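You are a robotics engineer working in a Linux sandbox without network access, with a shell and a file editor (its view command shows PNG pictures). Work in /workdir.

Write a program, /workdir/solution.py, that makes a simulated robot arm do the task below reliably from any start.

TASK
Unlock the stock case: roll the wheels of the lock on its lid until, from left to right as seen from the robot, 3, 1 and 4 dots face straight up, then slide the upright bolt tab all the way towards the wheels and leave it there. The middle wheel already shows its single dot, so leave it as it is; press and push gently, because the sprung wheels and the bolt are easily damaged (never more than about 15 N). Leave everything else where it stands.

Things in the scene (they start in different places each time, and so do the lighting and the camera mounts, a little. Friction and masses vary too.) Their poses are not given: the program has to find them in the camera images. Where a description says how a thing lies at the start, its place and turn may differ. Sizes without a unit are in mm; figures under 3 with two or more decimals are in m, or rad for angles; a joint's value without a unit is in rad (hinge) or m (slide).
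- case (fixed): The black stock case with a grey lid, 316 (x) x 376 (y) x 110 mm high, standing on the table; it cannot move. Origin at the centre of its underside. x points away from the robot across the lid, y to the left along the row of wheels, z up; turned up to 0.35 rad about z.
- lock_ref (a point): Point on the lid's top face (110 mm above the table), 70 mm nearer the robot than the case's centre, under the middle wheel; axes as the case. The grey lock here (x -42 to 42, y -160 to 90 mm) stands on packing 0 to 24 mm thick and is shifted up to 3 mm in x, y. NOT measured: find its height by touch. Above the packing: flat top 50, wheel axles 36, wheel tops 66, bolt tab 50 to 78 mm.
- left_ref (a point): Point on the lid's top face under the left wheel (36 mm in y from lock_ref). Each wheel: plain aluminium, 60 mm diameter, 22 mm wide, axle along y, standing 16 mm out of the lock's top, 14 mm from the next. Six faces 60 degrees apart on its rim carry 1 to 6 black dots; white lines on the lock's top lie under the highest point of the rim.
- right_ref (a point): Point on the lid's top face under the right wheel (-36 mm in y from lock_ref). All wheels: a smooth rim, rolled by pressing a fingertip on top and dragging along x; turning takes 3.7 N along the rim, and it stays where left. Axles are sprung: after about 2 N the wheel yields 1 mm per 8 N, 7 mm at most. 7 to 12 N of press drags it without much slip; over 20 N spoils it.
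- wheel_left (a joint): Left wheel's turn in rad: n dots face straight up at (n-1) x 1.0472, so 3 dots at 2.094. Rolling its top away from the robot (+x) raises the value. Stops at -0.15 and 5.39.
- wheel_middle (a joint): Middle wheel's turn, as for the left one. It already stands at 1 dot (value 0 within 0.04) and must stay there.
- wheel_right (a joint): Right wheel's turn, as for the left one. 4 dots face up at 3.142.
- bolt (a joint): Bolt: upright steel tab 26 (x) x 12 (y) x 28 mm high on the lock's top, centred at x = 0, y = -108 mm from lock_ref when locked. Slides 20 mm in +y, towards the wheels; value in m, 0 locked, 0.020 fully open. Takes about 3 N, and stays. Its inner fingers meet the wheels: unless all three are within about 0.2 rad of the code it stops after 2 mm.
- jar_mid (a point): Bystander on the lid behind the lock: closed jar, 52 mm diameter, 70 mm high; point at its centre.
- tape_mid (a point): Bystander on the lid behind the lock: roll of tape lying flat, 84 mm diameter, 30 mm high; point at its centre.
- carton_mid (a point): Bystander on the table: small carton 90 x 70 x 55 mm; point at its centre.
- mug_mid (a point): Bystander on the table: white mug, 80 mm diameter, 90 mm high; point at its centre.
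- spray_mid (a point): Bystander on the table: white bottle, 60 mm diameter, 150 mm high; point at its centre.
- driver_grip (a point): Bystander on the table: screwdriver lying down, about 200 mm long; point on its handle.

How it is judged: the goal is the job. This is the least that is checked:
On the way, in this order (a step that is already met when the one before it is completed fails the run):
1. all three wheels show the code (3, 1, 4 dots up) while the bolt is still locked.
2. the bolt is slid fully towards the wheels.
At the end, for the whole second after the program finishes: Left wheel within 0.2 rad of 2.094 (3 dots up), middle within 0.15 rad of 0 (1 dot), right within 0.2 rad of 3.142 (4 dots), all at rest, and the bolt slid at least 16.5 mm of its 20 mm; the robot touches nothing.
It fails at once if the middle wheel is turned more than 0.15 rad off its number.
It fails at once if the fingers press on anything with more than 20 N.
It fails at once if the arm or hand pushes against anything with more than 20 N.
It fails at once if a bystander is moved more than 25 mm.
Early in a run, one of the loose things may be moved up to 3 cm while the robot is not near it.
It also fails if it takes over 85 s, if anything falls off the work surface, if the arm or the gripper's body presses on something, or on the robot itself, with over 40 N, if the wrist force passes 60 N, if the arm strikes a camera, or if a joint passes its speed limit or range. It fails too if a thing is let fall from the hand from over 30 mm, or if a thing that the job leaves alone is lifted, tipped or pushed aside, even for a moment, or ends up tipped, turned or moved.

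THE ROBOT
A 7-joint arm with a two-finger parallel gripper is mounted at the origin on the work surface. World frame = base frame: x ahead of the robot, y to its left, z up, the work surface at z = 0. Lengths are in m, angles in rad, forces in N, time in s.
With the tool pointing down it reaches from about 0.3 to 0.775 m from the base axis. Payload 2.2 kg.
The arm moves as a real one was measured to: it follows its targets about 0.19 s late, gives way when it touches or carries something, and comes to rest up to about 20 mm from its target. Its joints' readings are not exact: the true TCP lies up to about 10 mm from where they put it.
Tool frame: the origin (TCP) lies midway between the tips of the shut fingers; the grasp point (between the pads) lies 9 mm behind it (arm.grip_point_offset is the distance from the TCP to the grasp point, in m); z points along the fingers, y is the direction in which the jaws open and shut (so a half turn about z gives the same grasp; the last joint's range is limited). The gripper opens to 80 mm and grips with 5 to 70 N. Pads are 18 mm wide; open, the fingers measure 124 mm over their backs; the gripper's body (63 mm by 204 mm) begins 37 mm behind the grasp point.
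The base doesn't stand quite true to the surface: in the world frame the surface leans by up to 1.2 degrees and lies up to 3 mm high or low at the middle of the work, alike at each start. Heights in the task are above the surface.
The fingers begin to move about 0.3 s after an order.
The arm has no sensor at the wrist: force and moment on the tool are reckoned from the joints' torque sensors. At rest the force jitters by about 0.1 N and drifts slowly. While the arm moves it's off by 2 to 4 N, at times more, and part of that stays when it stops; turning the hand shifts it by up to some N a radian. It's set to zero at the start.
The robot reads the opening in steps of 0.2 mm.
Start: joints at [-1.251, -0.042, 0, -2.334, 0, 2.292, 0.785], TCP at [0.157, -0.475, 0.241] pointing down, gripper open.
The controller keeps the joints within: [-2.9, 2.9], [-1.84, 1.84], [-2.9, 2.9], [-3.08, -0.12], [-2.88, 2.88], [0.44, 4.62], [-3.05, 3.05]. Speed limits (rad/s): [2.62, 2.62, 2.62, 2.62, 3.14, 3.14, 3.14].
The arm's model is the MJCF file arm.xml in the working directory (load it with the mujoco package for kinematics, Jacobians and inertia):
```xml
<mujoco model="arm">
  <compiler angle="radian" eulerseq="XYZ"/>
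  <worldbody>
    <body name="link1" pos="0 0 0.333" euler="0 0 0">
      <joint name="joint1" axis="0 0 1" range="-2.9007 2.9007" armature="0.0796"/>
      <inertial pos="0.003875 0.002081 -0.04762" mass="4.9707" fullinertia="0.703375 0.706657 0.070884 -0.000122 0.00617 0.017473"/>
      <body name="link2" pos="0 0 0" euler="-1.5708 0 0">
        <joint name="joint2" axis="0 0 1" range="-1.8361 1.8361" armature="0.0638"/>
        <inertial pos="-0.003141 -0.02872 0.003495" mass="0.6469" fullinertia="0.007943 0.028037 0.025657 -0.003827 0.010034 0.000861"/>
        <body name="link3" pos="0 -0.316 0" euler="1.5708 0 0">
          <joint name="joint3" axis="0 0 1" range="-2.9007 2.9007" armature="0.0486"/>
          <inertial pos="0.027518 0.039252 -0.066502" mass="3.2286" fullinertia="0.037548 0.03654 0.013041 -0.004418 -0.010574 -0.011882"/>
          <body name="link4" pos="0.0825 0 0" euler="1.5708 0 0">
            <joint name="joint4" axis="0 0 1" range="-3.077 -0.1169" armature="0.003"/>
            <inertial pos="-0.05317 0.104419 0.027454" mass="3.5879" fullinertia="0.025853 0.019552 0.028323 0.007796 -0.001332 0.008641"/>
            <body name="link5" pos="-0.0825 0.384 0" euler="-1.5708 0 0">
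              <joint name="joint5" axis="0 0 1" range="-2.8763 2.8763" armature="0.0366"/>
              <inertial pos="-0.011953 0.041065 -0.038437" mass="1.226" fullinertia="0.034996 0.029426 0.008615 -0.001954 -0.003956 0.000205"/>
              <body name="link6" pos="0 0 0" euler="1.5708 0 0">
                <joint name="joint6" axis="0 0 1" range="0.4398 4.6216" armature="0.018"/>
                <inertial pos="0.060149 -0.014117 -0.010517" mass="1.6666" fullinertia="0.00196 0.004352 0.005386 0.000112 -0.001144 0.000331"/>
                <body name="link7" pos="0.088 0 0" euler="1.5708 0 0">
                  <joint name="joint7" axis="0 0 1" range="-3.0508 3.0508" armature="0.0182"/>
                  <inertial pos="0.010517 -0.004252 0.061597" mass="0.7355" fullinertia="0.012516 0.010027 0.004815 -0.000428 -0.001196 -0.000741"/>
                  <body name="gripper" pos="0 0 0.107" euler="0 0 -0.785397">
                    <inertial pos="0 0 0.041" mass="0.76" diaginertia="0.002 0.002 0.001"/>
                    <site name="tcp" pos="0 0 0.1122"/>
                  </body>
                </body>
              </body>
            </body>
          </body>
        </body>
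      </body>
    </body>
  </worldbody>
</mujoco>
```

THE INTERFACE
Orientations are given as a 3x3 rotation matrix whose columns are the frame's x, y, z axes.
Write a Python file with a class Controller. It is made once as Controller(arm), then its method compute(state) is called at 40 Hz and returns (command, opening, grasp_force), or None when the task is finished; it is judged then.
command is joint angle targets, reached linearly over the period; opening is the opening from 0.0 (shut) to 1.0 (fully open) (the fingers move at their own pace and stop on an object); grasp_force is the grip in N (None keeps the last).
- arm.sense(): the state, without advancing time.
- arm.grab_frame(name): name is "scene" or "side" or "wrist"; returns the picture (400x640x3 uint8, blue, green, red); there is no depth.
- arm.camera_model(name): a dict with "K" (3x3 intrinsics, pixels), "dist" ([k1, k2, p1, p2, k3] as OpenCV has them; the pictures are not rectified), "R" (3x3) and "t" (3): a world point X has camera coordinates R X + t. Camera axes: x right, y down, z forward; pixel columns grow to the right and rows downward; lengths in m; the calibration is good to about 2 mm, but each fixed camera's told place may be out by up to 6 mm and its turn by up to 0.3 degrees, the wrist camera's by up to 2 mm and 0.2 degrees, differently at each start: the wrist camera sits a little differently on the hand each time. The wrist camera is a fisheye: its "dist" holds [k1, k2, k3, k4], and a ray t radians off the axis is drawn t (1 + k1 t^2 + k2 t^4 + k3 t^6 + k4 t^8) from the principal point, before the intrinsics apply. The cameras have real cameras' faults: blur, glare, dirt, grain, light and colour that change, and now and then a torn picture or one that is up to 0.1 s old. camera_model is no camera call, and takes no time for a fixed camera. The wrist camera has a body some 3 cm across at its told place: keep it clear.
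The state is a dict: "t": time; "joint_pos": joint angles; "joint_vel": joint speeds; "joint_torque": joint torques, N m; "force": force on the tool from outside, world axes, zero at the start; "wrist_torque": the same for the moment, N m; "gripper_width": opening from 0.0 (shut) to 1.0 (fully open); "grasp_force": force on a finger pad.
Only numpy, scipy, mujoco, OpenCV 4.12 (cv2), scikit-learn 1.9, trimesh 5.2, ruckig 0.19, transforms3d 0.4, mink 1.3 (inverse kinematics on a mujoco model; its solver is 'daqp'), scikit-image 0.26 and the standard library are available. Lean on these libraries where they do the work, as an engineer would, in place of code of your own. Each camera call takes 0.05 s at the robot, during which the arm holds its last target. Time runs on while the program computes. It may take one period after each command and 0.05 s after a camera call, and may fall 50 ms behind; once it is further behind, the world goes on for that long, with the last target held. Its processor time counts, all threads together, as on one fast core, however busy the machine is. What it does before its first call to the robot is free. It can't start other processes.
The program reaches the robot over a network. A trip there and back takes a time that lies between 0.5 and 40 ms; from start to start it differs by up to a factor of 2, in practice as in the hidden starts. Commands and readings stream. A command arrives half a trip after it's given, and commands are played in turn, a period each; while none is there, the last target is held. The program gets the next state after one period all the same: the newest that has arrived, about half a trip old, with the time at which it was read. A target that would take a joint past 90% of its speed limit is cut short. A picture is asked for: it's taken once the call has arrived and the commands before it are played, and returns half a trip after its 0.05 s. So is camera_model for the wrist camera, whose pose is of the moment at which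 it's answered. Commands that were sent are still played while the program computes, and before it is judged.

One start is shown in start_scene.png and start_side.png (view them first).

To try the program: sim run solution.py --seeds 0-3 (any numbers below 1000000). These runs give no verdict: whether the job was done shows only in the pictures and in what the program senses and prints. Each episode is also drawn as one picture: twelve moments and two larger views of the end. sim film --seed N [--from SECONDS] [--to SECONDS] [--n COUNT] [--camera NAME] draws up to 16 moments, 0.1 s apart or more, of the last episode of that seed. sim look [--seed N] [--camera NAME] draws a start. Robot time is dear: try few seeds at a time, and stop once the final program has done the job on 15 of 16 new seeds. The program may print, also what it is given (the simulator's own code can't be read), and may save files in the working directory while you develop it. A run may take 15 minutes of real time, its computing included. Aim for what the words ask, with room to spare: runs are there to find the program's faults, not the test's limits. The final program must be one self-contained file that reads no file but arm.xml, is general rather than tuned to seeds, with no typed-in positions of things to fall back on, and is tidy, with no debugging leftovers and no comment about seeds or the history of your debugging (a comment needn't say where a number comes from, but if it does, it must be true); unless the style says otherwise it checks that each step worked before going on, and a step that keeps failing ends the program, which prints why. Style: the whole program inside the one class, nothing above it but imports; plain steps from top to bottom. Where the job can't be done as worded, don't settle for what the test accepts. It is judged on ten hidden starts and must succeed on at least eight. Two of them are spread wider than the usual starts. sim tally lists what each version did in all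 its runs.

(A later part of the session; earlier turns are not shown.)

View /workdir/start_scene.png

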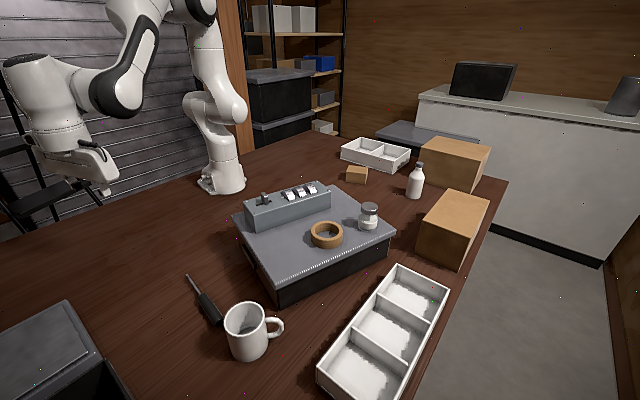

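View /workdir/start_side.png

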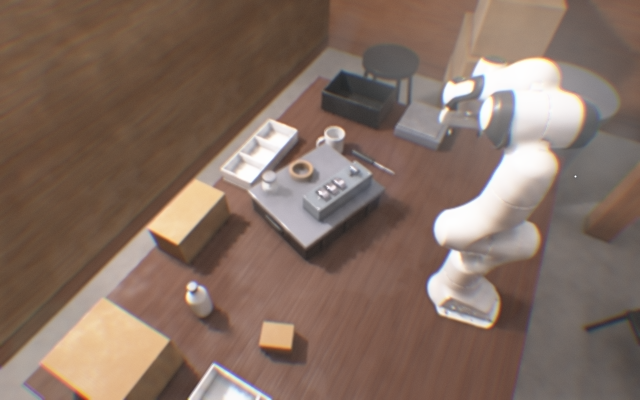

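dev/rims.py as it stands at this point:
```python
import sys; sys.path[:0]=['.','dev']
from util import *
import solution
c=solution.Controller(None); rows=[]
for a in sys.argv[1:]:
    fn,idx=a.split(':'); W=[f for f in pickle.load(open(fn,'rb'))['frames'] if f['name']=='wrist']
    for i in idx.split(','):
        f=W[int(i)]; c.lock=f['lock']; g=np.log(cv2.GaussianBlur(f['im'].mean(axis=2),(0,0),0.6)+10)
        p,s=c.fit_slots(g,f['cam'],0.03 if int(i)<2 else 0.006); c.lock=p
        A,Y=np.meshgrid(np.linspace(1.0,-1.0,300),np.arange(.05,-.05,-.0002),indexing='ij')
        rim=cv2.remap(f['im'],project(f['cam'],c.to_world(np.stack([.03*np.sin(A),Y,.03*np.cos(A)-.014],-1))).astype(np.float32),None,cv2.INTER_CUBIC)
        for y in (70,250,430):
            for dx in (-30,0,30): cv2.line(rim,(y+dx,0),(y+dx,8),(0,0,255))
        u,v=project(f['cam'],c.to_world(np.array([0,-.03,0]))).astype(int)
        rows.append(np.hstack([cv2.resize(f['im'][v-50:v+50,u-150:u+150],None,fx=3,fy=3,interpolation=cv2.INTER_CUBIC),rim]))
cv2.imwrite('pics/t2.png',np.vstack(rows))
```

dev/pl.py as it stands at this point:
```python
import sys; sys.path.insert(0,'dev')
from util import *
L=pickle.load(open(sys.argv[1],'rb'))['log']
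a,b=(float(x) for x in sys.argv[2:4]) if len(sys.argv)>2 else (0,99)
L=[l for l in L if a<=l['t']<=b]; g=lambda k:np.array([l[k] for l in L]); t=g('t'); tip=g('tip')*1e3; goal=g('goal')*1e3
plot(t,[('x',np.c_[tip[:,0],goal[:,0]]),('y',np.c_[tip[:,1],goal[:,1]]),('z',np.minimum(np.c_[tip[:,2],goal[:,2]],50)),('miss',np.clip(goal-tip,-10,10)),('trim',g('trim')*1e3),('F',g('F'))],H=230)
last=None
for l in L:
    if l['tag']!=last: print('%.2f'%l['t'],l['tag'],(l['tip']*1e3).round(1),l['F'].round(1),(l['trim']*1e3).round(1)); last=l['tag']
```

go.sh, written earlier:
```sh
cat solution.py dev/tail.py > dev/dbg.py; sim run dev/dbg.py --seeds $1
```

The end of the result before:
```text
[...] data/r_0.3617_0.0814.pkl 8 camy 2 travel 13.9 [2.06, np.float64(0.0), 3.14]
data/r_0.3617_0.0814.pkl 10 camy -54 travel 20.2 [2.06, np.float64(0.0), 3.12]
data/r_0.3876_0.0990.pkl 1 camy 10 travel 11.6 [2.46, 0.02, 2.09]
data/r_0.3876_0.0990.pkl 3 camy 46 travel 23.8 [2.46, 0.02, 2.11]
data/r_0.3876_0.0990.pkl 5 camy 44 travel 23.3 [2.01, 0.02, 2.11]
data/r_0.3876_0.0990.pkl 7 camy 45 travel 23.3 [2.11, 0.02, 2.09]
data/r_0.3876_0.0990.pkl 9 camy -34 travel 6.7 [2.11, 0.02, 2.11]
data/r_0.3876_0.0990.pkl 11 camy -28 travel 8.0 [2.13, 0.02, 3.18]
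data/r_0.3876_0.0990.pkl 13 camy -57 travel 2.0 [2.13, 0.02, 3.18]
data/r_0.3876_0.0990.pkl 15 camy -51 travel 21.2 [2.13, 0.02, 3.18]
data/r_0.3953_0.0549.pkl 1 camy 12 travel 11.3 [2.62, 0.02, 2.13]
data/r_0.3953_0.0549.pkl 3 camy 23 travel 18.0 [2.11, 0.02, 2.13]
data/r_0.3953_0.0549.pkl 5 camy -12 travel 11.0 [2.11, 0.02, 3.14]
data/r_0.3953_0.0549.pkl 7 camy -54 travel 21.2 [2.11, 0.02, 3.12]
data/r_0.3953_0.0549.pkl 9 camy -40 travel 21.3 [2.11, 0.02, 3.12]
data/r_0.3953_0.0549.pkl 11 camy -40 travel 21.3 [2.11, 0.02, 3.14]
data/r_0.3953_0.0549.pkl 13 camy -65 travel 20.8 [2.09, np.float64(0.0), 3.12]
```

```bash
cd /workdir; sh dev/go.sh 3-6
```

```text
seed 3: ran (33.4 s, 0.45 s of it while the program computed)
  peaks (forces smoothed over 0.04 s; joint_speed as a share of its limit): {'wrist_N': 10.37, 'joint_speed': 0.39}
  printed:
    case 0.6742248 -0.12499999999999933 -0.048 -0.04
    look 3.7 [ 0.4305 -0.0275  0.1851 -0.1727] 0.81 middle 0.0 m 1.04 lead 0.28
    look 4.0 [ 0.4305 -0.0274  0.1851 -0.1738] 0.81 middle 0.0 m 1.03 lead 0.28
    look 5.3 [ 0.4292 -0.0264  0.1847 -0.1743] 0.82 left 2.46 m 1.17 lead 0.25
    look 5.4 [ 0.4293 -0.0263  0.1849 -0.1743] 0.83 left 2.46 m 1.16 lead 0.24
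    offset -0.0012
    look 12.8 [ 0.4291 -0.0267  0.1844 -0.1721] 0.81 left 2.09 m 1.15 lead 0.23
    look 12.9 [ 0.4294 -0.0267  0.1847 -0.1729] 0.81 left 2.09 m 1.14 lead 0.24
    look 14.3 [ 0.4316 -0.0279  0.1847 -0.1714] 0.79 right 2.46 m 1.20 lead 0.25
    look 14.4 [ 0.4317 -0.0279  0.1847 -0.1705] 0.79 right 2.46 m 1.19 lead 0.25
    offset -0.0013
    look 21.9 [ 0.4317 -0.028   0.1847 -0.1732] 0.79 right 3.14 m 1.14 lead 0.14
    look 22.0 [ 0.4318 -0.028   0.1849 -0.1731] 0.80 right 3.14 m 1.12 lead 0.13
    bolt [ 0.0003 -0.1069  0.0142] [ 0.688  -7.1641 -1.2714]
    look 31.9 [ 0.4323 -0.0283  0.1842 -0.1684] 0.80 None 0.0 m 1.12 lead 0.13
    look 32.0 [ 0.4323 -0.0282  0.1841 -0.1691] 0.80 None 0.0 m 1.12 lead 0.13
    travel 0.019978734486351166 0.8024125
    Done: the code is set and the bolt is open.
    data/r_0.3739_0.0608.pkl
seed 4: ran (44.6 s, 0.41 s of it while the program computed)
  peaks (forces smoothed over 0.04 s; joint_speed as a share of its limit): {'wrist_N': 13.06, 'joint_speed': 0.43}
  printed:
    case 0.48788983 -0.2999999999999995 0.052000000000000005 0.02
    look 3.8 [ 0.5497  0.0179  0.1849 -0.3317] 0.83 middle -0.02 m 1.03 lead 0.27
    look 4.0 [ 0.5497  0.0179  0.1849 -0.3319] 0.83 middle -0.02 m 1.03 lead 0.27
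    look 5.2 [ 0.5486  0.0189  0.1847 -0.3315] 0.78 left 3.4 m 1.06 lead 0.25
    look 5.3 [ 0.5485  0.0191  0.1846 -0.3313] 0.78 left 3.4 m 1.12 lead 0.27
    offset 0.0014
    offset 0.0014
    look 18.3 [ 0.5484  0.0189  0.1839 -0.3328] 0.80 left 2.08 m 1.09 lead 0.26
    look 18.4 [ 0.5485  0.0188  0.184  -0.3332] 0.80 left 2.08 m 1.10 lead 0.28
    look 19.8 [ 0.551   0.0174  0.1848 -0.3305] 0.86 right 1.75 m 1.19 lead 0.31
    look 19.9 [ 0.551   0.0174  0.1847 -0.3303] 0.86 right 1.75 m 1.19 lead 0.31
    offset 0.0008
    offset 0.0007
    look 33.0 [ 0.5511  0.0174  0.1841 -0.3278] 0.85 right 3.18 m 1.09 lead 0.13
    look 33.1 [ 0.5511  0.0175  0.184  -0.3291] 0.85 right 3.18 m 1.13 lead 0.14
    bolt [-0.0017 -0.1078  0.0148] [-3.0193 -7.1331  1.6863]
    look 43.0 [ 0.5518  0.0171  0.1843 -0.3285] 0.86 None 0.0 m 1.13 lead 0.14
    look 43.1 [ 0.5518  0.0171  0.1843 -0.3281] 0.86 None 0.0 m 1.13 lead 0.14
    travel 0.021106139733559 0.6829791
    Done: the code is set and the bolt is open.
    data/r_0.3361_0.0490.pkl
seed 5: ran (32.0 s, 0.37 s of it while the program computed)
  peaks (forces smoothed over 0.04 s; joint_speed as a share of its limit): {'wrist_N': 12.1, 'joint_speed': 0.41}
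  printed:
    case 0.67099977 0.0250000000000008 -0.012 0.012
    look 3.7 [ 0.4699  0.0054  0.1747 -0.0207] 0.75 middle -0.02 m 1.06 lead 0.27
    look 3.9 [ 0.4699  0.0054  0.1746 -0.0213] 0.75 middle -0.02 m 1.07 lead 0.27
    look 5.3 [ 0.4685  0.0061  0.1737 -0.0221] 0.78 left 2.09 m 1.12 lead 0.21
    look 5.4 [ 0.4685  0.0062  0.1737 -0.0221] 0.78 left 2.09 m 1.12 lead 0.22
    look 6.9 [ 0.4713  0.0052  0.1742 -0.0205] 0.68 right 1.69 m 1.14 lead 0.30
    look 7.0 [ 0.4713  0.0052  0.1742 -0.0206] 0.69 right 1.69 m 1.14 lead 0.31
    offset 0.0003
    offset 0.0002
    look 20.2 [ 0.4712  0.005   0.1741 -0.0188] 0.66 right 3.18 m 1.16 lead 0.15
    look 20.3 [ 0.4712  0.005   0.1743 -0.0175] 0.65 right 3.18 m 1.12 lead 0.15
    bolt [ 0.0008 -0.1063  0.014 ] [-0.2294 -7.1522 -1.9251]
    look 30.5 [ 0.4719  0.0048  0.1737 -0.0197] 0.63 None 0.0 m 1.12 lead 0.15
    look 30.6 [ 0.4719  0.0048  0.1737 -0.0193] 0.64 None 0.0 m 1.12 lead 0.15
    travel 0.021195400424506197 0.5947275
    Done: the code is set and the bolt is open.
    data/r_0.3755_0.0631.pkl
seed 6: ran (45.34 s, 0.43 s of it while the program computed)
  peaks (forces smoothed over 0.04 s; joint_speed as a share of its limit): {'wrist_N': 11.41, 'joint_speed': 0.43}
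  printed:
    case 0.5130142 0.0250000000000008 0.02 0.028
    look 3.7 [ 0.5067  0.0188  0.1889 -0.0287] 0.60 middle 0.0 m 0.99 lead 0.27
    look 4.0 [ 0.5067  0.0187  0.1888 -0.0294] 0.60 middle 0.0 m 0.98 lead 0.26
    look 5.2 [ 0.5056  0.0193  0.1884 -0.03  ] 0.63 left 3.32 m 0.91 lead 0.08
    look 5.3 [ 0.5055  0.0192  0.1881 -0.0292] 0.64 left 3.32 m 0.99 lead 0.09
    offset -0.002
    offset -0.002
    look 18.7 [ 0.5054  0.0192  0.188  -0.0281] 0.64 left 2.11 m 1.09 lead 0.25
    look 18.7 [ 0.5055  0.0192  0.1884 -0.0259] 0.64 left 2.11 m 1.06 lead 0.24
    look 20.2 [ 0.5078  0.0183  0.188  -0.0249] 0.56 right 2.02 m 1.07 lead 0.28
    look 20.2 [ 0.5079  0.0182  0.1883 -0.0247] 0.55 right 2.02 m 1.09 lead 0.25
    offset -0.0017
    offset -0.002
    look 33.3 [ 0.508   0.0183  0.1885 -0.0303] 0.55 right 3.14 m 1.04 lead 0.14
    look 33.3 [ 0.5081  0.0183  0.1883 -0.0257] 0.56 right 3.12 m 1.05 lead 0.17
    bolt [ 0.0008 -0.106   0.0139] [-1.025  -7.2079 -0.4788]
    look 43.8 [ 0.5087  0.018   0.188  -0.026 ] 0.56 None 0.0 m 1.05 lead 0.17
    look 43.9 [ 0.5088  0.0181  0.1879 -0.0237] 0.56 None 0.0 m 1.05 lead 0.17
    travel 0.02069047725910765 0.539063
    Done: the code is set and the bolt is open.
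    data/r_0.3486_0.0898.pkl
seed 3 drawn, picture: /workdir/pics/film_12_3.png
seed 4 drawn, picture: /workdir/pics/film_12_4.png
seed 5 drawn, picture: /workdir/pics/film_12_5.png
seed 6 drawn, picture: /workdir/pics/film_12_6.png
4 run
```

```bash
cd /workdir; python dev/rims.py data/r_0.3755_0.0631.pkl:2,-1 data/r_0.3486_0.0898.pkl:2,-1 data/r_0.3361_0.0490.pkl:8; python dev/pl.py data/r_0.3361_0.0490.pkl >/dev/null
```

View /workdir/pics/t2.png

View /workdir/pics/t.png

View /workdir/pics/film_12_4.png

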